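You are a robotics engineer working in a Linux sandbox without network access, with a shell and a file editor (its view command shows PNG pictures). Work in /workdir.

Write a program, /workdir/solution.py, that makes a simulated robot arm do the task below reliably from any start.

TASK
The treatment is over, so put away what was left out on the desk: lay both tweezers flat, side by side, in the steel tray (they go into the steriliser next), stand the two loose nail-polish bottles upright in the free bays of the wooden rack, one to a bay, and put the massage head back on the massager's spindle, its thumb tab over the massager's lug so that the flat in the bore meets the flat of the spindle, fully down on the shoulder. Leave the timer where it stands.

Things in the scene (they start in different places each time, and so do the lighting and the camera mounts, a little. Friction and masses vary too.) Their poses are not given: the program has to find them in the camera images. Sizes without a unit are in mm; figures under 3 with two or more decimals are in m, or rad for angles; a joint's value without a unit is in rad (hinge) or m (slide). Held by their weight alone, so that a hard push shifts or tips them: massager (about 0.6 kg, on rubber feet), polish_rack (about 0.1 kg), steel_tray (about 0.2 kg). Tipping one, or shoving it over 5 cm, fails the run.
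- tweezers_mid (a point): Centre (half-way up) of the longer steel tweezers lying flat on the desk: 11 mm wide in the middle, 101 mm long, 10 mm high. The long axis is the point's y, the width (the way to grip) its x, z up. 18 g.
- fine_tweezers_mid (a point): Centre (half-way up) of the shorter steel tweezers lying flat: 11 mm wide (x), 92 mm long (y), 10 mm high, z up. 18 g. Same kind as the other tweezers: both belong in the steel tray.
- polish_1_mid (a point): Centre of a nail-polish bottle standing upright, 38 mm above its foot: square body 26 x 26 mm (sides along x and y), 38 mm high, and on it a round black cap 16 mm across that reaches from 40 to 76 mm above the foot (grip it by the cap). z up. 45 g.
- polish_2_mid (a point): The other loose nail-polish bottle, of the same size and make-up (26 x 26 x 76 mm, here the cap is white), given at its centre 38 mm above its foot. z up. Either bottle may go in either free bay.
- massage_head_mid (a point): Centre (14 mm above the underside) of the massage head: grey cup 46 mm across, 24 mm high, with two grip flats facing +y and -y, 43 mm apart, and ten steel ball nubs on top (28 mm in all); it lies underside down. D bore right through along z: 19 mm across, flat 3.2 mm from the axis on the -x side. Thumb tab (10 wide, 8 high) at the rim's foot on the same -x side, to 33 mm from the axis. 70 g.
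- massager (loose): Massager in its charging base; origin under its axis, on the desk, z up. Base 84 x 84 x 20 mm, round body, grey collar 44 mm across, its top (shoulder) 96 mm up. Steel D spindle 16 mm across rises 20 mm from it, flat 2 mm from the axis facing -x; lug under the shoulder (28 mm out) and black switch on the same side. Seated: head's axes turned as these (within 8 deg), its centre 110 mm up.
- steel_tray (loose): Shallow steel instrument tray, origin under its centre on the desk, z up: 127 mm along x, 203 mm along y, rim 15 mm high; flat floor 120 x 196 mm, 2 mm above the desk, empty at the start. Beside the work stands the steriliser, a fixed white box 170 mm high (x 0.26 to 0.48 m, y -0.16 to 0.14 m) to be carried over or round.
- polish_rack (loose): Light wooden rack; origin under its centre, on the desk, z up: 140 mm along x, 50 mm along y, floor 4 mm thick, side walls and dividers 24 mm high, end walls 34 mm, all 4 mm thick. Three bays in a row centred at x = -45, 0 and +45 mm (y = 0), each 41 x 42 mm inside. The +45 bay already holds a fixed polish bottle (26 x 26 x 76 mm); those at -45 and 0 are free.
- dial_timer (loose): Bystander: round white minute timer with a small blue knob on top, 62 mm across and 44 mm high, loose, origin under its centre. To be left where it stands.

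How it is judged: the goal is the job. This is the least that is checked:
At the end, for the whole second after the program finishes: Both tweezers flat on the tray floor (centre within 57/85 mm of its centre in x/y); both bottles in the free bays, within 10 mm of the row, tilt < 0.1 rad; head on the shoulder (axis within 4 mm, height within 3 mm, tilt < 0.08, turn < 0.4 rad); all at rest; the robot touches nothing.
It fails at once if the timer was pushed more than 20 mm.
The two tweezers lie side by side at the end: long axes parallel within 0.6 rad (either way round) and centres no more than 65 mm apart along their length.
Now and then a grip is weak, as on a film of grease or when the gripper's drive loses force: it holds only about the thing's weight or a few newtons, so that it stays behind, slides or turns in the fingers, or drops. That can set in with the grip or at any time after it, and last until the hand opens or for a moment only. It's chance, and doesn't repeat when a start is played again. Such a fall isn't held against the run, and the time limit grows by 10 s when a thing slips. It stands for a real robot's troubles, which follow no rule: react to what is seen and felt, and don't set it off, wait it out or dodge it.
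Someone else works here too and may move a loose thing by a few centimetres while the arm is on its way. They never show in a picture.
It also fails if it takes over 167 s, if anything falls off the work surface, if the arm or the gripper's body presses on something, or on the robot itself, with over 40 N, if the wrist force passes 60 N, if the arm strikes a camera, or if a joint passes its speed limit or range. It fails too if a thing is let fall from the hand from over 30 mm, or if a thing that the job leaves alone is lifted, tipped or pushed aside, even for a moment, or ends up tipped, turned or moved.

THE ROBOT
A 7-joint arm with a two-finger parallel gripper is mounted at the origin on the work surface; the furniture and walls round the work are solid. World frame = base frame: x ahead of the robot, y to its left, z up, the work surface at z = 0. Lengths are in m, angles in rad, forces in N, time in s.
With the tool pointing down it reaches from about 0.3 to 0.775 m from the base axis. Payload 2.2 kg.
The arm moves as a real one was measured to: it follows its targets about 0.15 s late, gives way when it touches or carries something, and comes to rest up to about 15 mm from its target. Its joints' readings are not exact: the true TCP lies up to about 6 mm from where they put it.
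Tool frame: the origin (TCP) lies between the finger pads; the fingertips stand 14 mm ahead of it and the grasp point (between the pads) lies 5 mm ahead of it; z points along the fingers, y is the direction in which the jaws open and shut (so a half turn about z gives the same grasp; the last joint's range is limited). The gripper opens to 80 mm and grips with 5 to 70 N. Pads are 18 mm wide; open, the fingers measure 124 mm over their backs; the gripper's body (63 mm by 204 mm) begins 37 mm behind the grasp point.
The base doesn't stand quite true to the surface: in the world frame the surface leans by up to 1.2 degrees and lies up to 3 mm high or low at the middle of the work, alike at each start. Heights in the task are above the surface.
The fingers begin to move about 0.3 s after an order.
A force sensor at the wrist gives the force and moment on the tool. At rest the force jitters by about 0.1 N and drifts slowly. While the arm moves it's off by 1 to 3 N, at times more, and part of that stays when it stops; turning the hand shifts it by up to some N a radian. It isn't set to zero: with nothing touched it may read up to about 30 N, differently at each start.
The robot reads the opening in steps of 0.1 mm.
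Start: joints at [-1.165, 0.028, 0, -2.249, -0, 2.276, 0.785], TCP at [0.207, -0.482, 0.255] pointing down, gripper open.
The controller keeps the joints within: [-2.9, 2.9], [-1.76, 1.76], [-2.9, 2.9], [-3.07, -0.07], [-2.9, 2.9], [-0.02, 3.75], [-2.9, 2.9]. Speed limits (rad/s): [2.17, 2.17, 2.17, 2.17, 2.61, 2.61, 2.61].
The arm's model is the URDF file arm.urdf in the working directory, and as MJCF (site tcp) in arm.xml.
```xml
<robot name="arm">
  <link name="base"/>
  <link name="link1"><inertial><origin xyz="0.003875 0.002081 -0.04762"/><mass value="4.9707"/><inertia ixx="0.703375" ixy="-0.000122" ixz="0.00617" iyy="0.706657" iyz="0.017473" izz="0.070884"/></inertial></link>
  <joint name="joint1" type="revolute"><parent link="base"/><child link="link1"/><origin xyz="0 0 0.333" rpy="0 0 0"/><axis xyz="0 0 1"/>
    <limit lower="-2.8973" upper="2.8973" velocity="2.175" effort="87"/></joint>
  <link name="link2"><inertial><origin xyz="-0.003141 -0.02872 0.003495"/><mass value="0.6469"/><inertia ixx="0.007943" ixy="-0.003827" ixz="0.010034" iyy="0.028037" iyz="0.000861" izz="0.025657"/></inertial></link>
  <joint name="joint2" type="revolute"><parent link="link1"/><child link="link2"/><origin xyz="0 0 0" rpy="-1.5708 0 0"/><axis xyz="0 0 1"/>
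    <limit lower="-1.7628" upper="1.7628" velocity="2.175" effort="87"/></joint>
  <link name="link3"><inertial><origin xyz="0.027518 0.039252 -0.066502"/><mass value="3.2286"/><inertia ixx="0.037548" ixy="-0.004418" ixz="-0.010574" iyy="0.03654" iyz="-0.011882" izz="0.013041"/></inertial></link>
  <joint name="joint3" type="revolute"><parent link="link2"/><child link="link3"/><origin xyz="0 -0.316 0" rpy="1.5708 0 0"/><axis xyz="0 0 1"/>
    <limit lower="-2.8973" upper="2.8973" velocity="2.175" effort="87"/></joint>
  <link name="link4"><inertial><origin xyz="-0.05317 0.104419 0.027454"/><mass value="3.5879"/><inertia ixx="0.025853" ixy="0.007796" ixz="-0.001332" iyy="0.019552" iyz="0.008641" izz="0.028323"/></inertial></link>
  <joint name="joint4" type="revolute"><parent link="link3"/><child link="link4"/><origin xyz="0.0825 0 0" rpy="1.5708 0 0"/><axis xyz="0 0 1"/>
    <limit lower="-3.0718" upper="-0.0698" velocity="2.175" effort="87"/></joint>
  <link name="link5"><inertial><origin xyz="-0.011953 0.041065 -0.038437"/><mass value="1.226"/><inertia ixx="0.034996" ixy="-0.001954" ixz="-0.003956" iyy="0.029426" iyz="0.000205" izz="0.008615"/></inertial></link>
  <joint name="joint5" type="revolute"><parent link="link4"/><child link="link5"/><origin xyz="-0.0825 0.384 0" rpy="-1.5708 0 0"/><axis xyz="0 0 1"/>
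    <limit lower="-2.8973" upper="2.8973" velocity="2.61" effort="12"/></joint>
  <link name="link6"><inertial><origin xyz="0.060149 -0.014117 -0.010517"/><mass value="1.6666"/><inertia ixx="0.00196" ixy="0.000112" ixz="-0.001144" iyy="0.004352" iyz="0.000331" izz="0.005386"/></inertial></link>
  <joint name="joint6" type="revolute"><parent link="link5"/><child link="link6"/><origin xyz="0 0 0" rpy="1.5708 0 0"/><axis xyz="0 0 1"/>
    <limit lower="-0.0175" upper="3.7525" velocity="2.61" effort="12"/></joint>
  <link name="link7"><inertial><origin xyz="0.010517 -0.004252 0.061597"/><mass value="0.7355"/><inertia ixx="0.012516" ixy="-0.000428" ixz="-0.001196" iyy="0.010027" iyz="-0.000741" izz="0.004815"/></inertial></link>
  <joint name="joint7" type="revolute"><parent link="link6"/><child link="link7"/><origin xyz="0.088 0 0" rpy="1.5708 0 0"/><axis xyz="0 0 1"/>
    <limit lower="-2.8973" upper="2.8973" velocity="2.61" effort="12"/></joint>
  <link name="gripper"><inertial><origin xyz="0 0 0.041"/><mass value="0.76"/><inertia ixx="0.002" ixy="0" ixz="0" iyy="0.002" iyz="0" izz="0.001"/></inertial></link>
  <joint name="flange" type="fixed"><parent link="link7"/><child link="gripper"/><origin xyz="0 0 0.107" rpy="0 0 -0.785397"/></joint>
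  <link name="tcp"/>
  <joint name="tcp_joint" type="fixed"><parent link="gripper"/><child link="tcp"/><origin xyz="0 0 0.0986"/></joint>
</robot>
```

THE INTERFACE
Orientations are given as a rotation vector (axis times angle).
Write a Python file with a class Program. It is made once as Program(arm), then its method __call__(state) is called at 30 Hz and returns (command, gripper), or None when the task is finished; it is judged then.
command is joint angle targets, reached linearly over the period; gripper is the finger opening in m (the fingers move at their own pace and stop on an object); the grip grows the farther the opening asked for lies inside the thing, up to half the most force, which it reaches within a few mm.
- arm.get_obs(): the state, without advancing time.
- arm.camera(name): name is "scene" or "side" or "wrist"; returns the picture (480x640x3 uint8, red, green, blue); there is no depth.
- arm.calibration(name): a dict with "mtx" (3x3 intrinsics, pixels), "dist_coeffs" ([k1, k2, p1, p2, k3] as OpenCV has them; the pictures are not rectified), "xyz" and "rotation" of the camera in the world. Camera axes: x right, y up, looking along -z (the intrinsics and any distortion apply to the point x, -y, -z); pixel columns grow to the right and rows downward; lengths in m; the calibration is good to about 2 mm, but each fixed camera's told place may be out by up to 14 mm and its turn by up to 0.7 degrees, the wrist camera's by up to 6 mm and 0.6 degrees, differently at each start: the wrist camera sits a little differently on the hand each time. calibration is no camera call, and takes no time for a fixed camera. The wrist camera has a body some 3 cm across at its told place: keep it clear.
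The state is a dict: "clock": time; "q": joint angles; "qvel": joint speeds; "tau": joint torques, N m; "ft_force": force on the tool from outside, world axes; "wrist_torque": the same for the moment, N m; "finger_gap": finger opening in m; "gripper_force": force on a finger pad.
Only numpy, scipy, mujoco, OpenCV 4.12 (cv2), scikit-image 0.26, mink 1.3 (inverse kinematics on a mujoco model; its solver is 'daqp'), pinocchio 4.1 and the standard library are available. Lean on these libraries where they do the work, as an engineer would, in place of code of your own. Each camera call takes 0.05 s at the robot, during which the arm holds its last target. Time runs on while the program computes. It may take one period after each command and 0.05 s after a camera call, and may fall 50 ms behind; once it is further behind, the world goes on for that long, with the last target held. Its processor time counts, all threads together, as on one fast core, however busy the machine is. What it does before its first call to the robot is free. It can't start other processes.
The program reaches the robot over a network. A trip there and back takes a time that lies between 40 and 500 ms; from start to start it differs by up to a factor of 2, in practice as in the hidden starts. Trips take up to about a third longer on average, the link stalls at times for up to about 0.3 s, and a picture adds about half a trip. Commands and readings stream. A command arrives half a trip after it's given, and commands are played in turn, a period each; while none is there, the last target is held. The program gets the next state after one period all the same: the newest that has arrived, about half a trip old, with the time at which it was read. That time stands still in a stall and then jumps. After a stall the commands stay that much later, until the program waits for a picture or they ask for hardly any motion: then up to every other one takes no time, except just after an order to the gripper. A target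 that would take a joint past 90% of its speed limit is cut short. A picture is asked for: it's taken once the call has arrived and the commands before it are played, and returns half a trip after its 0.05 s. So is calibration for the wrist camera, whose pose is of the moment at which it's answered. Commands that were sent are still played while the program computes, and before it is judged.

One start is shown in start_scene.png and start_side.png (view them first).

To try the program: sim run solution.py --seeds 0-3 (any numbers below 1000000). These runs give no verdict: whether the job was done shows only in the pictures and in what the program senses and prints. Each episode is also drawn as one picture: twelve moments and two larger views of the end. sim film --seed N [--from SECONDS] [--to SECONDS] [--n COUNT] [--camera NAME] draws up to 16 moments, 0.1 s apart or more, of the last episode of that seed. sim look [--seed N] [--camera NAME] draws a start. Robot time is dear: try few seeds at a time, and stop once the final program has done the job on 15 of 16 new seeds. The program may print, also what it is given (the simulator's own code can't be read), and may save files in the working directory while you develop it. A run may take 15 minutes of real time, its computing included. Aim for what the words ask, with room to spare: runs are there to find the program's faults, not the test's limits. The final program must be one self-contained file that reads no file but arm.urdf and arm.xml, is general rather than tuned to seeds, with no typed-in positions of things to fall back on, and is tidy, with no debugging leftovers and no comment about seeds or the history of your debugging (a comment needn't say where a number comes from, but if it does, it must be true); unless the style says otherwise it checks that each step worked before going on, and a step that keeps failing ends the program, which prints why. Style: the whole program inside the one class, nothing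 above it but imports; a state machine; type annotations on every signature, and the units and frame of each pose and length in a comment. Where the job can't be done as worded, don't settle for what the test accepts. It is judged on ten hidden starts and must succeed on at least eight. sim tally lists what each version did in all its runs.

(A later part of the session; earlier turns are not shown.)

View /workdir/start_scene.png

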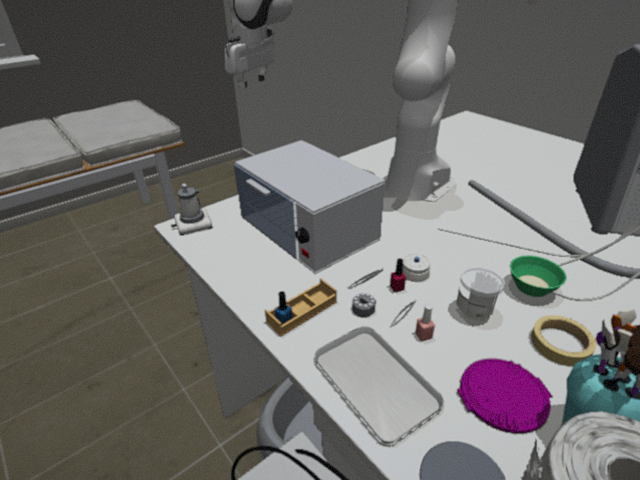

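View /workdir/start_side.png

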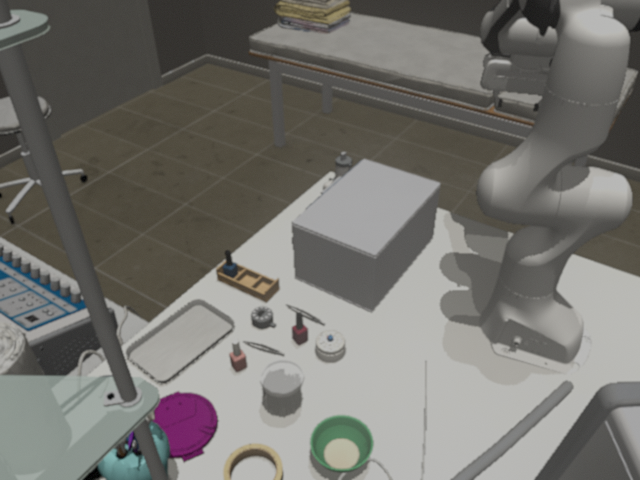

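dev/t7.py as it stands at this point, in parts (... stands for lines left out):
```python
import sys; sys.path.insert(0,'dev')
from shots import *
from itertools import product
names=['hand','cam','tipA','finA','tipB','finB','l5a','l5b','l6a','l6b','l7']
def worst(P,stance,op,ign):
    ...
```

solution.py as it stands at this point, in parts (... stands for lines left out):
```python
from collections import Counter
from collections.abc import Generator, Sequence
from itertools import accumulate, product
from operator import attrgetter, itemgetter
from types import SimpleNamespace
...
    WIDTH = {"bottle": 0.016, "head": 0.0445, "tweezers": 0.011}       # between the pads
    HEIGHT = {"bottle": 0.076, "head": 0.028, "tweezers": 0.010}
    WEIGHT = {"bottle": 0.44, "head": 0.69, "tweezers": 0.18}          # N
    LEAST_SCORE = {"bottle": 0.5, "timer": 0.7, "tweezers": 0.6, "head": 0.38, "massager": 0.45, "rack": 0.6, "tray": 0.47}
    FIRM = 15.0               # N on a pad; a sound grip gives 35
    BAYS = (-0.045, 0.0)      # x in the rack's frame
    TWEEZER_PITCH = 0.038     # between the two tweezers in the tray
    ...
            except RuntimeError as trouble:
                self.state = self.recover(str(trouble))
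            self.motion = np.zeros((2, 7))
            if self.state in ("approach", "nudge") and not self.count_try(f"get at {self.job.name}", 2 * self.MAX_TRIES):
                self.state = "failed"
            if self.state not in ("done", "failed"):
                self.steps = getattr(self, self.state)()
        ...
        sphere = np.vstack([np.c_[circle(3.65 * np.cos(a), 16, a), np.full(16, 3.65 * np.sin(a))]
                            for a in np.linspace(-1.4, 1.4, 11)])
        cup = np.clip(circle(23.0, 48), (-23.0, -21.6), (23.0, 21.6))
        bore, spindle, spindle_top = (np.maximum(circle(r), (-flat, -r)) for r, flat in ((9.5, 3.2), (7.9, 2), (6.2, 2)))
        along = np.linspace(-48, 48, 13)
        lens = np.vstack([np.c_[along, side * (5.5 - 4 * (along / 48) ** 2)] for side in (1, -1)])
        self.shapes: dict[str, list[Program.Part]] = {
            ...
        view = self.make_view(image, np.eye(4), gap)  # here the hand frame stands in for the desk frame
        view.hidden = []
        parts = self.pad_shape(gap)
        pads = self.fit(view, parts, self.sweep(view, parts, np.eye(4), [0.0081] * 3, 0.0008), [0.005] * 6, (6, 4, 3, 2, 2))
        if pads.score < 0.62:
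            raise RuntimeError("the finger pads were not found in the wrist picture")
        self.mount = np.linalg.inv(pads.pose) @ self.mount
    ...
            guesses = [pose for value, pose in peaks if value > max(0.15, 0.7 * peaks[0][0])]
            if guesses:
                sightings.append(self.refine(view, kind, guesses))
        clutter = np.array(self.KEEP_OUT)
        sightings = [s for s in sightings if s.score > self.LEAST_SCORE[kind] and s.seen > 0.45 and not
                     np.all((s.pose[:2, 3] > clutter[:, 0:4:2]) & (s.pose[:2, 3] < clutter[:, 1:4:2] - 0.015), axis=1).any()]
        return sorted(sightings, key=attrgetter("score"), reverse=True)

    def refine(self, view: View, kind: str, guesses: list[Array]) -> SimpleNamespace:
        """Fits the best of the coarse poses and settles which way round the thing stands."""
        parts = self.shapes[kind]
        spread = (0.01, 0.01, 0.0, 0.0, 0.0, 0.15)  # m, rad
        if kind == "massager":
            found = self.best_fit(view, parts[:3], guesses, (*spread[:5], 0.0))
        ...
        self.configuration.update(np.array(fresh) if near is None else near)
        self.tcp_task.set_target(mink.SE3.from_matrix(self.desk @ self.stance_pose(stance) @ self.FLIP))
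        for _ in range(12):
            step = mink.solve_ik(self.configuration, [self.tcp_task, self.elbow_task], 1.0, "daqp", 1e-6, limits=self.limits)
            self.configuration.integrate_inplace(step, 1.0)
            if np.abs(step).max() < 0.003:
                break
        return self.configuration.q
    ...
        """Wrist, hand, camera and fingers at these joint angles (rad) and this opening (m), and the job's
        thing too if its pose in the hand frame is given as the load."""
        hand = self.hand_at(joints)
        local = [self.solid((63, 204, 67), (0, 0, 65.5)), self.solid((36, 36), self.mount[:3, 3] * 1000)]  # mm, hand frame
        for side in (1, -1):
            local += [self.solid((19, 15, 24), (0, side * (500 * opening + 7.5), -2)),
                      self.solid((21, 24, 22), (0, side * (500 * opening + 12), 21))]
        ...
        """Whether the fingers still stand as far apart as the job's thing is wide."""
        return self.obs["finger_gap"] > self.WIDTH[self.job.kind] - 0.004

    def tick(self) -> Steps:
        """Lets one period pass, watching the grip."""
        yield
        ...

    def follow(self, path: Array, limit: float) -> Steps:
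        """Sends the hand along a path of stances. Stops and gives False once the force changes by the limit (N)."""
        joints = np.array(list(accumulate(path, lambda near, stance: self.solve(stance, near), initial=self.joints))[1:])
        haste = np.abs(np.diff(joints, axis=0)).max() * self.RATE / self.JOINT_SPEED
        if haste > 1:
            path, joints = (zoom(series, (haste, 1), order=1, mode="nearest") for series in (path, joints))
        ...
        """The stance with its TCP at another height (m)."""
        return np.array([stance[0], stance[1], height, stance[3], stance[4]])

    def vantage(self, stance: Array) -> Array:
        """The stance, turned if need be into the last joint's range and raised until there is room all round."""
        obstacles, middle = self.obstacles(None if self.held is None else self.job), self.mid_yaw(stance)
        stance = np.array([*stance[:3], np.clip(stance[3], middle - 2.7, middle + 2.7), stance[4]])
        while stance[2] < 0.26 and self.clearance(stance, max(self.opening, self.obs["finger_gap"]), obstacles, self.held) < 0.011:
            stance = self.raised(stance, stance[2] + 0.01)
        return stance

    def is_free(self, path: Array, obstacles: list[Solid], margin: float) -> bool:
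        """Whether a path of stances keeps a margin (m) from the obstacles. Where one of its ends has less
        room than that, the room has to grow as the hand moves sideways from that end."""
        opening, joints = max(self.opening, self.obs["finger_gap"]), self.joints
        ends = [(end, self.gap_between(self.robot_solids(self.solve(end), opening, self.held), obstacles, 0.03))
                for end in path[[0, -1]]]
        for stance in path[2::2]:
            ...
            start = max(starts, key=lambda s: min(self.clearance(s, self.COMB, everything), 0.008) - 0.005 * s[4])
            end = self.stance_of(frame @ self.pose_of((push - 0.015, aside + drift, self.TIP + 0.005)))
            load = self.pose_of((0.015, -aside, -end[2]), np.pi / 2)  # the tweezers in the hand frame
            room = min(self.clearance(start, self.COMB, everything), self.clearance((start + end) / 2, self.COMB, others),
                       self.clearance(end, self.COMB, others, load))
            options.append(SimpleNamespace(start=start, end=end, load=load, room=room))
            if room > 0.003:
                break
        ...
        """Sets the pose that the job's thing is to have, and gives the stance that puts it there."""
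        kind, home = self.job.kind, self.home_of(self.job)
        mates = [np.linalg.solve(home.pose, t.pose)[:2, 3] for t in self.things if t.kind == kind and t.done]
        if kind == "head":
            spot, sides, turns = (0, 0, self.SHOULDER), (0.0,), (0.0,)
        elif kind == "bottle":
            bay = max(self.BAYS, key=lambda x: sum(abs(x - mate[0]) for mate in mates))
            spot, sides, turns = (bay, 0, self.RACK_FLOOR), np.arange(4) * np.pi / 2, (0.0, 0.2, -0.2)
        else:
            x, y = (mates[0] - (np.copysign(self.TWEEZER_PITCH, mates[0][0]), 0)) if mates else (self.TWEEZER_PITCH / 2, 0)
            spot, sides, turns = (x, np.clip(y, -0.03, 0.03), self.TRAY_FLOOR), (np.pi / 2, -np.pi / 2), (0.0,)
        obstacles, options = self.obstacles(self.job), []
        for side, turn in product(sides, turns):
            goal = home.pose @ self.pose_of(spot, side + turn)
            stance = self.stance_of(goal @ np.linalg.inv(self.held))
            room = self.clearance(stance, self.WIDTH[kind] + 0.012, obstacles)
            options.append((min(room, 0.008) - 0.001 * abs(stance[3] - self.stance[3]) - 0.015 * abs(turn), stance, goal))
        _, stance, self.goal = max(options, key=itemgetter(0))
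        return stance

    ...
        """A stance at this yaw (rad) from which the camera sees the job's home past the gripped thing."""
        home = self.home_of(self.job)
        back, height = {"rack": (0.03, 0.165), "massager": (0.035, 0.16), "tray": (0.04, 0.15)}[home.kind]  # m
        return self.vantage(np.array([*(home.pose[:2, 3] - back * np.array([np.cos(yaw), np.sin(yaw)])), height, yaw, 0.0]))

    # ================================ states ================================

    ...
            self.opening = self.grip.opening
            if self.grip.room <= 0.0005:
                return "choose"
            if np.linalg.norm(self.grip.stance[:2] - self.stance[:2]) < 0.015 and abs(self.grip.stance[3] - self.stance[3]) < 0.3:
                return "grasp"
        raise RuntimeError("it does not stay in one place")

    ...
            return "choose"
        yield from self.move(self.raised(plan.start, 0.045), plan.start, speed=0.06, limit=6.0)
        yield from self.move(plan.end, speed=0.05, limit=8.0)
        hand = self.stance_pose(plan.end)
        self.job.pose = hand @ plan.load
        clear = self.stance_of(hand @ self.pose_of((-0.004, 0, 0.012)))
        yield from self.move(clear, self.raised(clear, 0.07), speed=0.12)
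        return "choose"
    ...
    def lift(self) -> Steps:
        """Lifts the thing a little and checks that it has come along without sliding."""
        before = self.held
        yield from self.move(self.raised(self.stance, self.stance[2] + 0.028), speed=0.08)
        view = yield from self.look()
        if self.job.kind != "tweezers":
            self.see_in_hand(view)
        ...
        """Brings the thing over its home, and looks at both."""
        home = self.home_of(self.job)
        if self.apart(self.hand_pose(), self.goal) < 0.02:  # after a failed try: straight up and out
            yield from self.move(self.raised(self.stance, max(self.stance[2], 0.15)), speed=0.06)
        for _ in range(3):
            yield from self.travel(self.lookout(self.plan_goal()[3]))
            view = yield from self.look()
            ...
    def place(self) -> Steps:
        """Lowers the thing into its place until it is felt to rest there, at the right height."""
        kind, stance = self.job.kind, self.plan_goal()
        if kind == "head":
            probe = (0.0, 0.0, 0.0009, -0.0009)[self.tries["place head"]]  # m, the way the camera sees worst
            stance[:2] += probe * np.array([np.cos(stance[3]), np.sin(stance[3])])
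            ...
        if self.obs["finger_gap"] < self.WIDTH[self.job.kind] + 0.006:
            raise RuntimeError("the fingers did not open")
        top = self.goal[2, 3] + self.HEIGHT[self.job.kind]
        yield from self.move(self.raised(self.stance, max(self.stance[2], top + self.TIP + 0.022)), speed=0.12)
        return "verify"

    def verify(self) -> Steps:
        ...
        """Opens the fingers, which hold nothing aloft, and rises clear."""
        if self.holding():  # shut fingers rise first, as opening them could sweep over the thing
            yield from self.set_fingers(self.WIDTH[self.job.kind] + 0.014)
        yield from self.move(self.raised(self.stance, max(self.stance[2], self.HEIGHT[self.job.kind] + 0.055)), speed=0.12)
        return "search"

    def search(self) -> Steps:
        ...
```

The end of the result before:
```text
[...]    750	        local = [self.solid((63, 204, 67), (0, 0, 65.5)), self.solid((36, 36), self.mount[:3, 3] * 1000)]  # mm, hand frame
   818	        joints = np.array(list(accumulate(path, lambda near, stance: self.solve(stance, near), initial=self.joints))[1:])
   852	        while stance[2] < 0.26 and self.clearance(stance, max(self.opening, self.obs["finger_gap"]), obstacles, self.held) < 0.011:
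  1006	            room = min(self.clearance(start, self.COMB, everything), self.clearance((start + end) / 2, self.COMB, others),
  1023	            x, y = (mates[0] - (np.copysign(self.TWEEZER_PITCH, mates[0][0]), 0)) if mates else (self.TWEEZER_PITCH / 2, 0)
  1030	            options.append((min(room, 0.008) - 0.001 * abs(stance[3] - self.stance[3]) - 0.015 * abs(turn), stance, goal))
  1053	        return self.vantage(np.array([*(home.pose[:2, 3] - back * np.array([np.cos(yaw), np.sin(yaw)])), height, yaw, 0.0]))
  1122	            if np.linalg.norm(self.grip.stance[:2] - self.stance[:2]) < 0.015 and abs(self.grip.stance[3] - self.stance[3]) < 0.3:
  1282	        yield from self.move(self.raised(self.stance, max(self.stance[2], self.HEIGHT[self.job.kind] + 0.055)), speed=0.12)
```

```bash
cd /workdir && python - <<'E'
s=open('solution.py').read()
def rep(a,b,n=1):
    global s
    assert s.count(a)==n,(a,s.count(a)); s=s.replace(a,b)
rep('''    LEAST_SCORE = {"bottle": 0.5, "timer": 0.7, "tweezers": 0.6, "head": 0.38, "massager": 0.45, "rack": 0.6, "tray": 0.47}
''','''    LEAST_SCORE = {"tray": 0.47, "rack": 0.6, "massager": 0.45, "timer": 0.7,  # for a sighting to count
                   "bottle": 0.5, "head": 0.4, "tweezers": 0.6}
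''')
rep('''            if self.state in ("approach", "nudge") and not self.count_try(f"get at {self.job.name}", 2 * self.MAX_TRIES):
''','''            starting = self.state in ("approach", "nudge")
            if starting and not self.count_try(f"get at {self.job.name}", 2 * self.MAX_TRIES):
''')
rep('''        bore, spindle, spindle_top = (np.maximum(circle(r), (-flat, -r)) for r, flat in ((9.5, 3.2), (7.9, 2), (6.2, 2)))
''','''        bore, spindle, spindle_top = (np.maximum(circle(radius), (-flat, -radius))
                                      for radius, flat in ((9.5, 3.2), (7.9, 2), (6.2, 2)))
''')
rep('''        pads = self.fit(view, parts, self.sweep(view, parts, np.eye(4), [0.0081] * 3, 0.0008), [0.005] * 6, (6, 4, 3, 2, 2))
''','''        guess = self.sweep(view, parts, np.eye(4), [0.0081] * 3, 0.0008)
        pads = self.fit(view, parts, guess, [0.005] * 6, (6, 4, 3, 2, 2))
''')
rep('''        clutter = np.array(self.KEEP_OUT)
        sightings = [s for s in sightings if s.score > self.LEAST_SCORE[kind] and s.seen > 0.45 and not
                     np.all((s.pose[:2, 3] > clutter[:, 0:4:2]) & (s.pose[:2, 3] < clutter[:, 1:4:2] - 0.015), axis=1).any()]
        return sorted(sightings, key=attrgetter("score"), reverse=True)
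''','''        sightings = [s for s in sightings
                     if s.score > self.LEAST_SCORE[kind] and s.seen > 0.45 and not self.kept_out(*s.pose[:2, 3])]
        return sorted(sightings, key=attrgetter("score"), reverse=True)

    def kept_out(self, x: float, y: float) -> bool:
        """Whether a point (m, desk frame) lies well inside a keep-out zone, where a sighting can only be false."""
        return any(x0 < x < x1 - 0.015 and y0 < y < y1 - 0.015 for x0, x1, y0, y1, _ in self.KEEP_OUT)
''')
rep('''            step = mink.solve_ik(self.configuration, [self.tcp_task, self.elbow_task], 1.0, "daqp", 1e-6, limits=self.limits)
''','''            step = mink.solve_ik(self.configuration, [self.tcp_task, self.elbow_task], 1.0, "daqp", 1e-6,
                                 limits=self.limits)
''')
rep('''        local = [self.solid((63, 204, 67), (0, 0, 65.5)), self.solid((36, 36), self.mount[:3, 3] * 1000)]  # mm, hand frame
''','''        local = [self.solid((63, 204, 67), (0, 0, 65.5)),  # mm, hand frame
                 self.solid((36, 36), self.mount[:3, 3] * 1000)]
''')
rep('''        joints = np.array(list(accumulate(path, lambda near, stance: self.solve(stance, near), initial=self.joints))[1:])
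''','''        joints, angles = np.zeros((len(path), 7)), self.joints  # rad
        for index, stance in enumerate(path):
            joints[index] = angles = self.solve(stance, angles)
''')
rep('from itertools import accumulate, product','from itertools import product')
rep('''        while stance[2] < 0.26 and self.clearance(stance, max(self.opening, self.obs["finger_gap"]), obstacles, self.held) < 0.011:
''','''        while stance[2] < 0.26 and self.clearance(stance, self.widest(), obstacles, self.held) < 0.011:
''')
rep('''        opening, joints = max(self.opening, self.obs["finger_gap"]), self.joints
''','''        opening, joints = self.widest(), self.joints
''')
rep('''    def tick(self)''','''    def widest(self) -> float:
        """The widest opening (m) that the fingers have on their way to the one asked for."""
        return max(self.opening, self.obs["finger_gap"])

    def tick(self)''')
rep('''            room = min(self.clearance(start, self.COMB, everything), self.clearance((start + end) / 2, self.COMB, others),
''','''            room = min(self.clearance(start, self.COMB, everything),
                       self.clearance((start + end) / 2, self.COMB, others),
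''')
rep('''            x, y = (mates[0] - (np.copysign(self.TWEEZER_PITCH, mates[0][0]), 0)) if mates else (self.TWEEZER_PITCH / 2, 0)
''','''            pitch = np.array([self.TWEEZER_PITCH, 0.0])
            x, y = mates[0] - np.copysign(pitch, mates[0][0]) if mates else pitch / 2
''')
rep('''            options.append((min(room, 0.008) - 0.001 * abs(stance[3] - self.stance[3]) - 0.015 * abs(turn), stance, goal))
''','''            cost = 0.015 * abs(turn) + 0.001 * abs(stance[3] - self.stance[3])  # m of room
            options.append((min(room, 0.008) - cost, stance, goal))
''')
rep('''        if kind == "head":
            spot, sides, turns''','''        if kind == "head":  # the spot (m, home's frame), yaws that are square to the home, and turns off them (rad)
            spot, sides, turns''')
rep('''        return self.vantage(np.array([*(home.pose[:2, 3] - back * np.array([np.cos(yaw), np.sin(yaw)])), height, yaw, 0.0]))
''','''        x, y = home.pose[:2, 3] - back * np.array([np.cos(yaw), np.sin(yaw)])
        return self.vantage(np.array([x, y, height, yaw, 0.0]))
''')
rep('''            if np.linalg.norm(self.grip.stance[:2] - self.stance[:2]) < 0.015 and abs(self.grip.stance[3] - self.stance[3]) < 0.3:
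''','''            left = self.grip.stance - self.stance
            if np.linalg.norm(left[:2]) < 0.015 and abs(left[3]) < 0.3:
''')
rep('''        yield from self.move(self.raised(self.stance, max(self.stance[2], self.HEIGHT[self.job.kind] + 0.055)), speed=0.12)
''','''        yield from self.rise(self.HEIGHT[self.job.kind] + 0.055, 0.12)
''')
rep('''        yield from self.move(self.raised(self.stance, max(self.stance[2], top + self.TIP + 0.022)), speed=0.12)
''','''        yield from self.rise(top + self.TIP + 0.022, 0.12)
''')
rep('''            yield from self.move(self.raised(self.stance, max(self.stance[2], 0.15)), speed=0.06)
''','''            yield from self.rise(0.15, 0.06)
''')
rep('''        yield from self.move(self.raised(self.stance, self.stance[2] + 0.028), speed=0.08)
''','''        yield from self.rise(self.stance[2] + 0.028, 0.08)
''')
rep('''    def vantage(''','''    def rise(self, height: float, speed: float) -> Steps:
        """Goes straight up at a speed (m/s) until the TCP is at least this high (m)."""
        yield from self.move(self.raised(self.stance, max(self.stance[2], height)), speed=speed)

    def vantage(''')
rep('''        hand = self.stance_pose(plan.end)
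        self.job.pose = hand @ plan.load
''','''        hand = self.stance_pose(plan.end)
        self.job.pose = hand @ plan.load
''')
open('solution.py','w').write(s)
E
sed -i 's/r=yield from super().touch_down(h,\*a); s.line+=f. \[touch {(r-h)\*1000:+.1f}\].; return r/r=yield from super().touch_down(h,*a); s.line+=f" [touch {r} {(s.hand_pose()[2,3]-h)*1000:+.1f}]"; return r/' dev/rec.py; grep -n touch dev/rec.py
cat -n solution.py | awk 'length>127'; sed -n 1,155p solution.py; sed -n '/=== planning/,$p' solution.py
```

```text
20:    def touch_down(s,h,*a):
21:        r=yield from super().touch_down(h,*a); s.line+=f" [touch {r} {(s.hand_pose()[2,3]-h)*1000:+.1f}]"; return r
from collections import Counter
from collections.abc import Generator, Sequence
from itertools import product
from operator import attrgetter, itemgetter
from types import SimpleNamespace
from typing import Any

import cv2
import mink
import mujoco
import numpy as np
from scipy.ndimage import uniform_filter1d, zoom
from scipy.spatial.transform import Rotation


class Program:
    """Puts the polish bottles, the massage head and the tweezers away.

    A state machine: each state is a generator that yields once per control period and returns the
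    name of the next state. A state whose check fails raises RuntimeError and is routed by RETRY.

    Units and frames: lengths are in m, angles in rad, forces in N, unless a comment says mm or px.
    The desk frame is the base frame, tilted and lifted so that the desk top is z = 0.
    A "pose" is a 4x4 matrix, in the desk frame unless said otherwise. A thing's own frame has its
    origin under its centre and z up; the tweezers' x is their long axis.
    The hand frame is the tool frame turned half round its x: origin at the TCP, x to the camera's side,
    y along the jaws' travel, z from the fingertips to the wrist.
    A "stance" is (x, y, z, yaw, pitch) of the hand frame in the desk frame. At zero yaw and pitch the two
    are parallel, so the fingers point down; positive pitch leans the hand to the camera's side.
    """

    Array = np.ndarray
    Steps = Generator[None, None, Any]
    Thing = SimpleNamespace  # name, kind, pose, done
    View = SimpleNamespace   # a wrist picture with the poses it was taken at
    Part = tuple[np.ndarray, str, int]  # convex points (m, thing's frame), ink, material
    Solid = tuple[np.ndarray, np.ndarray, int]  # pose, half sizes (m), MuJoCo geom type

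    # ---- This arm at this desk ----
    JOINT_OFFSET = np.array([0.0, 8.4, 3.3, 5.0, 20.8, -11.8, 8.4]) * 1e-3  # rad, true minus read
    DESK_ORIGIN = (0.0, 0.0, -0.01043)      # m, base frame
    DESK_LEAN = (-0.0013, -0.0156, 0.0)     # rotation vector, base frame
    JOINT_SPRING = np.array([40.0, 30.0, 50.0, 25.0, 35.0, 25.0, 10.0])   # N m / rad
    FLANGE_SPRING = np.array([750.0] * 3 + [15.0] * 3)                    # N / m, N m / rad
    JOINT_DAMPING = np.array([4.0, 6.0, 5.0, 5.0, 3.0, 2.0, 1.0])         # N m s / rad
    FLANGE_DAMPING = np.array([37.0] * 3 + [2.0] * 3)                     # N s / m, N m s / rad
    FRICTION = np.array([0.74, 1.10, 0.66, 0.86, 0.79, 0.90, 0.49])       # N m
    TORQUE_BIAS = np.array([0.0, -0.4, 0.19, -0.08, -0.1, -0.1, 0.04])    # N m
    TORQUE_SWING = np.array([-0.69, -0.27, -0.54, 0.0, 0.39, 0.0, 0.0])   # N m, times the sine of joint 1
    SAG = 2.0                                                             # N, down at the flange

    # ---- The workplace (m, desk frame) ----
    KEEP_OUT = (  # (x from, x to, y from, y to, top)
        (0.255, 0.480, -0.160, 0.138, 0.170),  # the steriliser
        (0.000, 0.322, 0.378, 0.600, 0.082),   # the cluttered side of the desk, in three steps
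        (0.322, 0.475, 0.480, 0.600, 0.030),
        (0.000, 0.620, 0.600, 0.900, 0.300),
    )
    DESK_AREA = (0.20, 0.65, -0.30, 0.56)      # where things are looked for: x from, to, y from, to
    LANE_X = 0.555                             # things are carried round the steriliser along this x
    SURVEY = ((0.51, -0.21, 0.25, 0.0, 0.0), (0.52, 0.31, 0.25, 0.0, 0.0), (0.40, 0.31, 0.21, 0.0, 0.0))  # stances

    # ---- The things and the hand (m) ----
    COUNT = {"tray": 1, "rack": 1, "massager": 1, "timer": 1, "bottle": 2, "head": 1, "tweezers": 2}
    HOME = {"bottle": "rack", "head": "massager", "tweezers": "tray"}  # in working order, tallest first
    WIDTH = {"bottle": 0.016, "head": 0.0445, "tweezers": 0.011}       # between the pads
    HEIGHT = {"bottle": 0.076, "head": 0.028, "tweezers": 0.010}
    WEIGHT = {"bottle": 0.44, "head": 0.69, "tweezers": 0.18}          # N
    LEAST_SCORE = {"tray": 0.47, "rack": 0.6, "massager": 0.45, "timer": 0.7,  # for a sighting to count
                   "bottle": 0.5, "head": 0.4, "tweezers": 0.6}
    FIRM = 15.0               # N on a pad; a sound grip gives 35
    BAYS = (-0.045, 0.0)      # x in the rack's frame
    TWEEZER_PITCH = 0.038     # between the two tweezers in the tray
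    RACK_FLOOR, TRAY_FLOOR, SHOULDER, SPINDLE_TOP = 0.004, 0.002, 0.096, 0.116  # above the desk
    COMB = 0.020              # opening at which the fingertips push the tweezers along
    TIP = 0.014               # fingertips ahead of the TCP
    FLIP = np.diag([1.0, -1.0, -1.0, 1.0])  # half a turn about x
    LYING = np.array([[0, 0, -1, 0.019], [0, 1, 0, 0], [1, 0, 0, 0.013], [0, 0, 0, 1]])  # a bottle's pose, cap to -x
    RATE = 30                 # Hz
    JOINT_SPEED = 1.7         # rad/s at most
    MAX_TRIES = 4
    RETRY = {"survey": "survey", "choose": "survey", "approach": "search", "nudge": "back_off", "grasp": "back_off",
             "lift": "put_back", "put_back": "put_back", "carry": "carry", "place": "carry", "release": "release",
             "stand_up": "stand_up", "verify": "search", "back_off": "back_off", "search": "search"}

    def __init__(self, arm: Any) -> None:
        cv2.setNumThreads(1)
        self.arm = arm
        self.desk = self.pose_of(self.DESK_ORIGIN, self.DESK_LEAN)  # desk frame in the base frame
        self.build_shapes()
        self.build_templates()
        self.build_solids()
        self.build_arm()

        self.obs = arm.get_obs()
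        told = arm.calibration("wrist")
        hand = self.hand_pose()
        camera = np.linalg.inv(self.desk) @ self.pose_of(told["xyz"], told["rotation"]) @ self.FLIP
        self.mount = np.linalg.inv(self.hand_at(self.obs["q"])) @ camera  # camera (z ahead) in the hand frame
        self.lens, self.distortion = np.array(told["mtx"]), np.array(told["dist_coeffs"])
        self.trip = 0.3                                # s, there and back; measured with each picture

        self.stance = self.stance_of(hand)             # where the hand is being sent
        self.joints = self.obs["q"] + self.JOINT_OFFSET  # rad, true angles that go with it
        self.drive = np.zeros(7)                       # -1 to 1: which way each joint was last driven
        self.motion = np.zeros((2, 7))                 # planned joint speeds (rad/s) and accelerations (rad/s^2)
        self.opening = 0.08                            # m, asked of the gripper

        self.things: list[Program.Thing] = []
        self.job: Program.Thing | None = None          # the thing being put away
        self.grip: SimpleNamespace | None = None       # its planned grasp: stance, opening, clearance
        self.held: Program.Array | None = None         # its pose in the hand frame while it is gripped
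        self.goal = np.eye(4)                          # its pose once put away
        self.tries: Counter = Counter()
        self.state, self.steps = "survey", self.survey()

    def __call__(self, state: dict) -> tuple[Array, float] | None:
        self.obs = state
        while self.state not in ("done", "failed"):
            try:
                next(self.steps)
                return self.command(), self.opening
            except StopIteration as end:
                self.state = end.value
            except RuntimeError as trouble:
                self.state = self.recover(str(trouble))
            self.motion = np.zeros((2, 7))
            starting = self.state in ("approach", "nudge")
            if starting and not self.count_try(f"get at {self.job.name}", 2 * self.MAX_TRIES):
                self.state = "failed"
            if self.state not in ("done", "failed"):
                self.steps = getattr(self, self.state)()
        return None

    def count_try(self, step: str, most: int) -> bool:
        """Counts a try at a step; False, with the reason printed, once there have been too many."""
        self.tries[step] += 1
        if self.tries[step] >= most:
            print(f"Giving up: '{step}' keeps failing.")
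        return self.tries[step] < most

    def recover(self, trouble: str) -> str:
        """The state to go to after a failed check."""
        step = f"{self.state} {self.job.name}" if self.job else self.state
        print(f"{self.obs['clock']:.1f} s, {step}: {trouble}")
        if not self.count_try(step, self.MAX_TRIES):
            return "failed"
        if self.held is not None and not self.holding():
            self.job.pose = self.pose_of((*self.hand_pose()[:2, 3], 0.0), self.yaw_of(self.job.pose))
            self.held = None
            return "release" if self.state == "place" else "back_off"
        return self.RETRY[self.state]

    # ================================ geometry ================================

    # ================================ planning ================================

    def home_of(self, thing: Thing) -> Thing:
        """The rack, massager or tray that a thing belongs in."""
        return next(other for other in self.things if other.kind == self.HOME[thing.kind])

    @staticmethod
    def fallen(thing: Thing) -> bool:
        """Whether a bottle lies on its side."""
        return thing.pose[2, 2] < 0.5

    def grips_on(self, thing: Thing) -> list[tuple[Array, float, float]]:
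        """The ways to grip a thing: the hand's pose in the thing's frame, the opening to come down with (m),
        and the drawback, as the room (m) that it is worth."""
        if self.fallen(thing):  # by the cap, best leaning to the cap's end: a quarter turn back then stands it up
            return [(self.pose_of((0.0025, 0, 0.058), (0, np.pi / 2 - lean, 0)) @ self.pose_of((0, 0, 0.005)),
                     0.036, 0.01 * (0.785 - lean)) for lean in (0.785, 0.65, 0.3, 0.0)]
        # best first: TCP off the centre and above the underside (m), yaw off the sides or flats (rad), opening (m)
        shifts, heights, turns, openings = {
            "bottle": ((0.0,), (0.060,), (0.0,), (0.044, 0.034)),
            "head": ((0.0, 0.005, -0.005), (0.019, 0.026), (0.0, 0.55, -0.55, 0.8, -0.8), (0.064, 0.056)),
            "tweezers": ((0.0, 0.01, -0.01), (self.TIP,), (0.0, 0.2, -0.2), (0.036, 0.026))}[thing.kind]
        sides = np.arange(0, 4, 1 if thing.kind == "bottle" else 2) * np.pi / 2
        return [(self.pose_of((0, 0, height), side + turn) @ self.pose_of((shift, 0, 0)), opening,
                 0.5 * abs(shift) + 0.008 * abs(turn) + 0.3 * (height - heights[0] + openings[0] - opening))
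                for side, shift, height, turn, opening in product(sides, shifts, heights, turns, openings)]

    def plan_grasp(self, thing: Thing) -> SimpleNamespace:
        """The best grip on a thing, weighing room against its drawback and the turning of the hand."""
        obstacles, home, options = self.obstacles(thing), self.home_of(thing), []
        for in_thing, opening, drawback in self.grips_on(thing):
            stance = self.stance_of(thing.pose @ in_thing)
            options.append(SimpleNamespace(in_thing=in_thing, stance=stance, opening=opening, room=-1.0,
                                           cost=drawback + 0.001 * abs(stance[3] - self.stance[3])))
        for option in sorted(options, key=attrgetter("cost")):
            option.room = self.clearance(option.stance, option.opening, obstacles)
            if thing.kind == "head" and option.room > 0:  # the grip also fixes how the hand stands at the massager
                seated = self.stance_of(home.pose @ self.pose_of((0, 0, self.SHOULDER)) @ option.in_thing)
                option.room = min(option.room, self.clearance(seated, 0.06, self.obstacles(thing, home)))
            if option.room > 0.008:
                break
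        return max(options, key=lambda o: min(o.room, 0.008) - o.cost - 0.01 * ((o.room < 0.003) + (o.room < 0.0005)))

    def off_steriliser(self, thing: Thing) -> Array:
        """The way (m; x, y in the desk frame) from the nearest point of the steriliser to a thing's centre."""
        x0, x1, y0, y1, _ = self.KEEP_OUT[0]
        return thing.pose[:2, 3] - np.clip(thing.pose[:2, 3], (x0, y0), (x1, y1))

    def plan_nudge(self) -> SimpleNamespace:
        """How to push the tweezers away from the steriliser with the fingertips, the hand's long side to its wall."""
        pose, away = self.job.pose, self.off_steriliser(self.job)
        push = max(0.122 - np.linalg.norm(away), 0.02)  # m; leaves room for half the hand's length
        frame = self.pose_of((*pose[:2, 3], 0.0), np.arctan2(away[1], away[0]))  # x the way to push
        everything, others, options = self.obstacles(), self.obstacles(self.job), []
        offsets = product((0.0, -0.012, 0.012, -0.025, 0.025), (0.0, -0.012, 0.012))  # m, along the wall
        for aside, drift in sorted(offsets, key=np.linalg.norm):
            starts = [self.stance_of(frame @ self.pose_of((-behind, aside, self.TIP + 0.005), (0, lean, 0)))
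                      for behind, lean in product((0.022, 0.026, 0.030, 0.034), (0.0, 0.08, 0.16, 0.3))]
            start = max(starts, key=lambda s: min(self.clearance(s, self.COMB, everything), 0.008) - 0.005 * s[4])
            end = self.stance_of(frame @ self.pose_of((push - 0.015, aside + drift, self.TIP + 0.005)))
            load = self.pose_of((0.015, -aside, -end[2]), np.pi / 2)  # the tweezers in the hand frame
            room = min(self.clearance(start, self.COMB, everything),
                       self.clearance((start + end) / 2, self.COMB, others),
                       self.clearance(end, self.COMB, others, load))
            options.append(SimpleNamespace(start=start, end=end, load=load, room=room))
            if room > 0.003:
                break
        return max(options, key=attrgetter("room"))

    def plan_goal(self) -> Array:
        """Sets the pose that the job's thing is to have, and gives the stance that puts it there."""
        kind, home = self.job.kind, self.home_of(self.job)
        mates = [np.linalg.solve(home.pose, t.pose)[:2, 3] for t in self.things if t.kind == kind and t.done]
        if kind == "head":  # the spot (m, home's frame), yaws that are square to the home, and turns off them (rad)
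            spot, sides, turns = (0, 0, self.SHOULDER), (0.0,), (0.0,)
        elif kind == "bottle":
            bay = max(self.BAYS, key=lambda x: sum(abs(x - mate[0]) for mate in mates))
            spot, sides, turns = (bay, 0, self.RACK_FLOOR), np.arange(4) * np.pi / 2, (0.0, 0.2, -0.2)
        else:
            pitch = np.array([self.TWEEZER_PITCH, 0.0])
            x, y = mates[0] - np.copysign(pitch, mates[0][0]) if mates else pitch / 2
            spot, sides, turns = (x, np.clip(y, -0.03, 0.03), self.TRAY_FLOOR), (np.pi / 2, -np.pi / 2), (0.0,)
        obstacles, options = self.obstacles(self.job), []
        for side, turn in product(sides, turns):
            goal = home.pose @ self.pose_of(spot, side + turn)
< truncated lines 243-250 >
...ray:
        """A stance that stands the fallen bottle on the nearest clear spot. If it is gripped too square on
        for that, the stance lays it where it can be gripped at a slant."""
        obstacles, slanted = self.obstacles(self.job), self.held[2, 2] > 0.55
        spots = sorted(product(np.arange(0.36, 0.59, 0.045), np.arange(-0.05, 0.47, 0.045)),  # m, on the desk
                       key=lambda spot: np.linalg.norm(spot - self.stance[:2]))
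        for spot, turn in product(spots, (0.0, 0.8, -0.8, 1.6, -1.6, 2.4, -2.4, np.pi)):
            self.job.pose = self.pose_of((*spot, 0.0), self.stance[3] + turn) @ (np.eye(4) if slanted else self.LYING)
            stance = self.stance_of(self.job.pose @ np.linalg.inv(self.held))
            if self.clearance(stance, 0.036, obstacles, self.held) > 0.011:
                grip = self.plan_grasp(self.job)
                if grip.room > 0.008 and grip.in_thing[2, 2] > 0.7:
                    return stance
        raise RuntimeError("there is no clear spot to stand it on")

    def lookout(self, yaw: float) -> Array:
        """A stance at this yaw (rad) from which the camera sees the job's home past the gripped thing."""
        home = self.home_of(self.job)
        back, height = {"rack": (0.03, 0.165), "massager": (0.035, 0.16), "tray": (0.04, 0.15)}[home.kind]  # m
        x, y = home.pose[:2, 3] - back * np.array([np.cos(yaw), np.sin(yaw)])
        return self.vantage(np.array([x, y, height, yaw, 0.0]))

    # ================================ states ================================

    def survey(self) -> Steps:
        """Looks over the desk on both sides of the steriliser and lists what is there."""
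        shots, self.opening = [], 0.08
        shift = np.array([0.012, 0.015, 0.0, 0.2, 0.0]) * (0, 1, -1, 2)[self.tries["survey"]]  # new angles on a new try
        for stance in self.SURVEY:
            yield from self.travel(stance + shift)
            shots.append(((yield from self.picture()), self.hand_pose(), self.obs["finger_gap"]))
        self.calibrate_mount(np.mean([image for image, _, _ in shots[1:]], axis=0), self.obs["finger_gap"])
        views = [self.make_view(*shot) for shot in shots]
        in_use = {self.HOME[thing.kind] for thing in self.things if thing.done}
        self.things, self.job = [thing for thing in self.things if thing.done or thing.kind in in_use], None
        for kind, count in self.COUNT.items():
            found = [thing for thing in self.things if thing.kind == kind]
            for view in views[::-1] if kind not in self.HOME.values() else (views[1], views[0]):
                if len(found) == count:
                    break
                for sighting in self.detect(view, kind, self.unproject(view, (320, 220), 0.0), 0.22):
                    if len(found) < count and all(self.apart(sighting.pose, t.pose) > 0.025 for t in found):
                        found.append(SimpleNamespace(name=f"{kind} {len(found) + 1}" if count > 1 else kind,
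                                                     kind=kind, pose=sighting.pose, done=False))
                        self.things.append(found[-1])
            if len(found) < count:
                raise RuntimeError(f"saw {len(found)} {kind} of {count}")
        return "choose"

    def choose(self) -> Steps:
        """Takes the next thing in working order that the hand can get at."""
        waiting = [thing for kind in self.HOME for thing in self.things if thing.kind == kind and not thing.done]
        if not waiting:
            yield from self.settle()
            print(f"{self.obs['clock']:.1f} s: everything is put away.")
            return "done"
        tight = []
        for self.job in waiting:
            self.grip = self.plan_grasp(self.job)
            if self.grip.room > 0.003:
                return "approach"
            tight.append((self.job, self.grip))
        for self.job in waiting:
            by_the_wall = self.job.kind == "tweezers" and np.linalg.norm(self.off_steriliser(self.job)) < 0.112
            if by_the_wall and self.plan_nudge().room > -0.002:
                return "nudge"
        self.job, self.grip = max(tight, key=lambda pair: pair[1].room)
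        if self.grip.room <= 0.0005:
            raise RuntimeError("there is no room to grip it")
        return "approach"

    def hover(self, stance: Array) -> Steps:
        """Goes to a stance above the job's thing and finds it afresh, since it may have been moved."""
        yield from self.travel(stance)
        view = yield from self.look()
        if not self.update(view, self.job):
            raise RuntimeError("it is not where it was")
        self.update_neighbours(view)

    def approach(self) -> Steps:
        """Brings the hand straight above the thing, ready to grip it."""
        self.opening = self.grip.opening
        for _ in range(3):
            x, y, _, yaw, _ = self.grip.stance
            yield from self.hover(np.array([x, y, self.job.pose[2, 3] + self.HEIGHT[self.job.kind] + 0.055, yaw, 0.0]))
            self.grip = self.plan_grasp(self.job)
            self.opening = self.grip.opening
            if self.grip.room <= 0.0005:
                return "choose"
            left = self.grip.stance - self.stance
            if np.linalg.norm(left[:2]) < 0.015 and abs(left[3]) < 0.3:
                return "grasp"
        raise RuntimeError("it does not stay in one place")

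    def nudge(self) -> Steps:
        """Slides tweezers that lie too near the steriliser for the hand's body out into the open."""
        self.opening = self.COMB
        for _ in range(3):
            yield from self.hover(self.raised(self.plan_nudge().start, 0.075))
            if self.plan_grasp(self.job).room > 0.003:
                return "choose"
            plan = self.plan_nudge()
            if np.linalg.norm(plan.start[:2] - self.stance[:2]) < 0.015:
                break
        if plan.room <= -0.002:
            return "choose"
        yield from self.move(self.raised(plan.start, 0.045), plan.start, speed=0.06, limit=6.0)
        yield from self.move(plan.end, speed=0.05, limit=8.0)
        hand = self.stance_pose(plan.end)
        self.job.pose = hand @ plan.load
        clear = self.stance_of(hand @ self.pose_of((-0.004, 0, 0.012)))
        yield from self.move(clear, self.raised(clear, 0.07), speed=0.12)
        return "choose"

    def grasp(self) -> Steps:
        """Comes down round the thing and closes the fingers."""
        kind, stance = self.job.kind, self.grip.stance
        above = self.raised(stance, self.job.pose[2, 3] + self.HEIGHT[kind] + self.TIP + 0.02)
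        if kind == "tweezers":  # they are so low that the fingertips feel for the surface first
            yield from self.move(above, self.raised(stance, stance[2] + 0.007), speed=0.07, limit=6.0)
            felt = yield from self.touch_down(stance[2])
            height = self.hand_pose()[2, 3]  # m
            if not felt or height > stance[2] + 0.005:
                raise RuntimeError("the fingertips did not meet the surface where it should be")
            yield from self.move(self.raised(stance, height + 0.001), speed=0.03)
        else:
            if self.fallen(self.job):
                yield from self.travel(above)
            yield from self.move(above, stance, speed=0.06, limit=5.0)
        yield from self.set_fingers(0.0)
        gap, force = self.obs["finger_gap"], self.obs["gripper_force"]
        if abs(gap - self.WIDTH[kind]) > 0.003 or force < self.FIRM:
            raise RuntimeError(f"poor grip: {gap * 1000:.1f} mm, {force:.0f} N")
        self.held = np.linalg.solve(self.hand_pose(), self.job.pose)
        self.held[1, 3] = 0.0  # the pads centre it
        if kind == "tweezers":  # and square them up
            self.held = self.pose_of(self.held[:3, 3], np.pi * round(self.yaw_of(self.held) / np.pi))
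        return "lift"

    def lift(self) -> Steps:
        """Lifts the thing a little and checks that it has come along without sliding."""
        before = self.held
        yield from self.rise(self.stance[2] + 0.028, 0.08)
        view = yield from self.look()
        if self.job.kind != "tweezers":
            self.see_in_hand(view)
        if before[2, 3] - self.held[2, 3] > 0.005 or before[:3, 2] @ self.held[:3, 2] < np.cos(0.15):
            raise RuntimeError("it has slid in the fingers")
        return "stand_up" if self.fallen(self.job) else "carry"

    def stand_up(self) -> Steps:
        """Sets a bottle that had fallen over down again, so that it can be gripped from above."""
        stance = self.plan_set_down()
        yield from self.travel(self.raised(stance, stance[2] + 0.045))
        yield from self.move(self.raised(stance, stance[2] + 0.008), speed=0.06, limit=5.0)
        yield from self.touch_down(stance[2])
        self.held = None
        return "back_off"

    def put_back(self) -> Steps:
        """Sets a badly held thing down where it came from, to grip it anew."""
        yield from self.settle()  # if it has stayed behind, the fingers shut above it and must not come down
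        yield from self.follow(self.timed([self.grip.stance], 0.035), 3.0)
        yield from self.settle()
        self.held = None
        return "back_off"

    def carry(self) -> Steps:
        """Brings the thing over its home, and looks at both."""
        home = self.home_of(self.job)
        if self.apart(self.hand_pose(), self.goal) < 0.02:  # after a failed try: straight up and out
            yield from self.rise(0.15, 0.06)
        for _ in range(3):
            yield from self.travel(self.lookout(self.plan_goal()[3]))
            view = yield from self.look()
            if self.job.kind != "tweezers":
                self.see_in_hand(view)
            if not (self.update(view, home) or self.update(view, home, 0.15)):
                raise RuntimeError(f"cannot see the {home.kind}")
            if np.linalg.norm(self.lookout(self.stance[3])[:2] - self.stance[:2]) < 0.015:
                return "place"
        raise RuntimeError("its home does not stay in one place")

    def place(self) -> Steps:
        """Lowers the thing into its place until it is felt to rest there, at the right height."""
        kind, stance = self.job.kind, self.plan_goal()
        if kind == "head":
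            probe = (0.0, 0.0, 0.0009, -0.0009)[self.tries["place head"]]  # m, the way the camera sees worst
            stance[:2] += probe * np.array([np.cos(stance[3]), np.sin(stance[3])])
            entry = stance[2] + self.SPINDLE_TOP - self.SHOULDER  # m, TCP height as the bore meets the spindle
            yield from self.move(self.raised(stance, max(self.stance[2], entry + 0.02)),
                                 self.raised(stance, entry + 0.009), speed=0.06, limit=6.0)
            aim = stance.copy()
            for height in (0.006, 0.004, 0.0025):  # m above the spindle: trim out what friction leaves
                yield from self.settle()
                error = stance[:2] - self.hand_pose()[:2, 3]
                if np.linalg.norm(error) < 0.0004:
                    break
                aim[:2] += error
                yield from self.move(self.raised(aim, entry + height), speed=0.02, limit=6.0)
        else:
            over = self.raised(stance, max(stance[2] + 0.06, self.stance[2] - 0.02 * (kind == "tweezers")))
            yield from self.move(over, self.raised(stance, stance[2] + 0.05), speed=0.15)
            yield from self.move(self.raised(stance, stance[2] + 0.008), speed=0.06, limit=5.0)
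        felt = yield from self.touch_down(stance[2], 0.015 if kind == "head" else 0.02)
        if kind == "head" or (kind == "bottle" and not felt):  # a weak grip lets the hand sink without the thing
            self.see_in_hand((yield from self.look()))
        error = (self.hand_pose() @ self.held)[2, 3] - self.goal[2, 3]  # m, up
        if not -0.006 < error < (0.003 if kind == "head" else 0.012):
            raise RuntimeError(f"it came to rest {error * 1000:+.0f} mm from the right height")
        return "release"

    def release(self) -> Steps:
        """Lets go and draws the fingers up clear of the thing."""
        self.held, self.job.pose = None, self.goal
        yield from self.set_fingers(self.WIDTH[self.job.kind] + 0.014)
        if self.obs["finger_gap"] < self.WIDTH[self.job.kind] + 0.006:
            raise RuntimeError("the fingers did not open")
        top = self.goal[2, 3] + self.HEIGHT[self.job.kind]
        yield from self.rise(top + self.TIP + 0.022, 0.12)
        return "verify"

    def verify(self) -> Steps:
        """Looks whether the thing lies in its place."""
        kind, stance = self.job.kind, self.stance_of(self.stance_pose(self.stance) @ self.pose_of((-0.02, 0, 0.02)))
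        self.opening = 0.06
        yield from self.travel(self.vantage(self.raised(stance, max(stance[2], 0.09))))
        view = yield from self.look()
        if kind == "tweezers":
            found = self.update(view, self.job, 0.035)
            turn = self.wrap(self.yaw_of(self.job.pose) - self.yaw_of(self.goal), np.pi)
            good = found and self.apart(self.job.pose, self.goal) < 0.02 and abs(turn) < 0.25
        else:
            spread = (0.004, 0.004, 0.002, 0.02, 0.02, 0.1)  # m, rad
            guess = self.sweep(view, self.shapes[kind], self.goal, (0.009, 0.009, 0.0), 0.0008)
            found = self.fit(view, self.shapes[kind], guess, spread, (5, 3, 2, 2))
            offset = np.linalg.solve(self.goal, found.pose)
            slack = (0.009, 0.009, 0.005) if kind == "bottle" else (0.003, 0.003, 0.002)  # m, goal's frame
            good = found.score > 0.35 and np.all(np.abs(offset[:3, 3]) < slack) and offset[2, 2] > np.cos(0.07)
            self.job.pose = found.pose if good else self.goal
        if not good:
            raise RuntimeError("it is not seen in its place")
        self.job.done = True
        print(f"{self.obs['clock']:.1f} s: {self.job.name} is in its place.")
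        return "choose"

    def back_off(self) -> Steps:
        """Opens the fingers, which hold nothing aloft, and rises clear."""
        if self.holding():  # shut fingers rise first, as opening them could sweep over the thing
            yield from self.set_fingers(self.WIDTH[self.job.kind] + 0.014)
        yield from self.rise(self.HEIGHT[self.job.kind] + 0.055, 0.12)
        return "search"

    def search(self) -> Steps:
        """Looks for the job's thing: from here, from above where it was last, then all over the desk."""
        self.opening = 0.08
        x, y = self.job.pose[:2, 3]
        for stance in (None, (x, y, 0.22, 0.0, 0.0), *self.SURVEY[::-1]):
            if stance is not None:
                yield from self.travel(np.array(stance))
            view = yield from self.look()
            if self.update(view, self.job) or self.update(view, self.job, 0.45, 1.2):
                return "choose"
        raise RuntimeError("it is nowhere to be seen")
```

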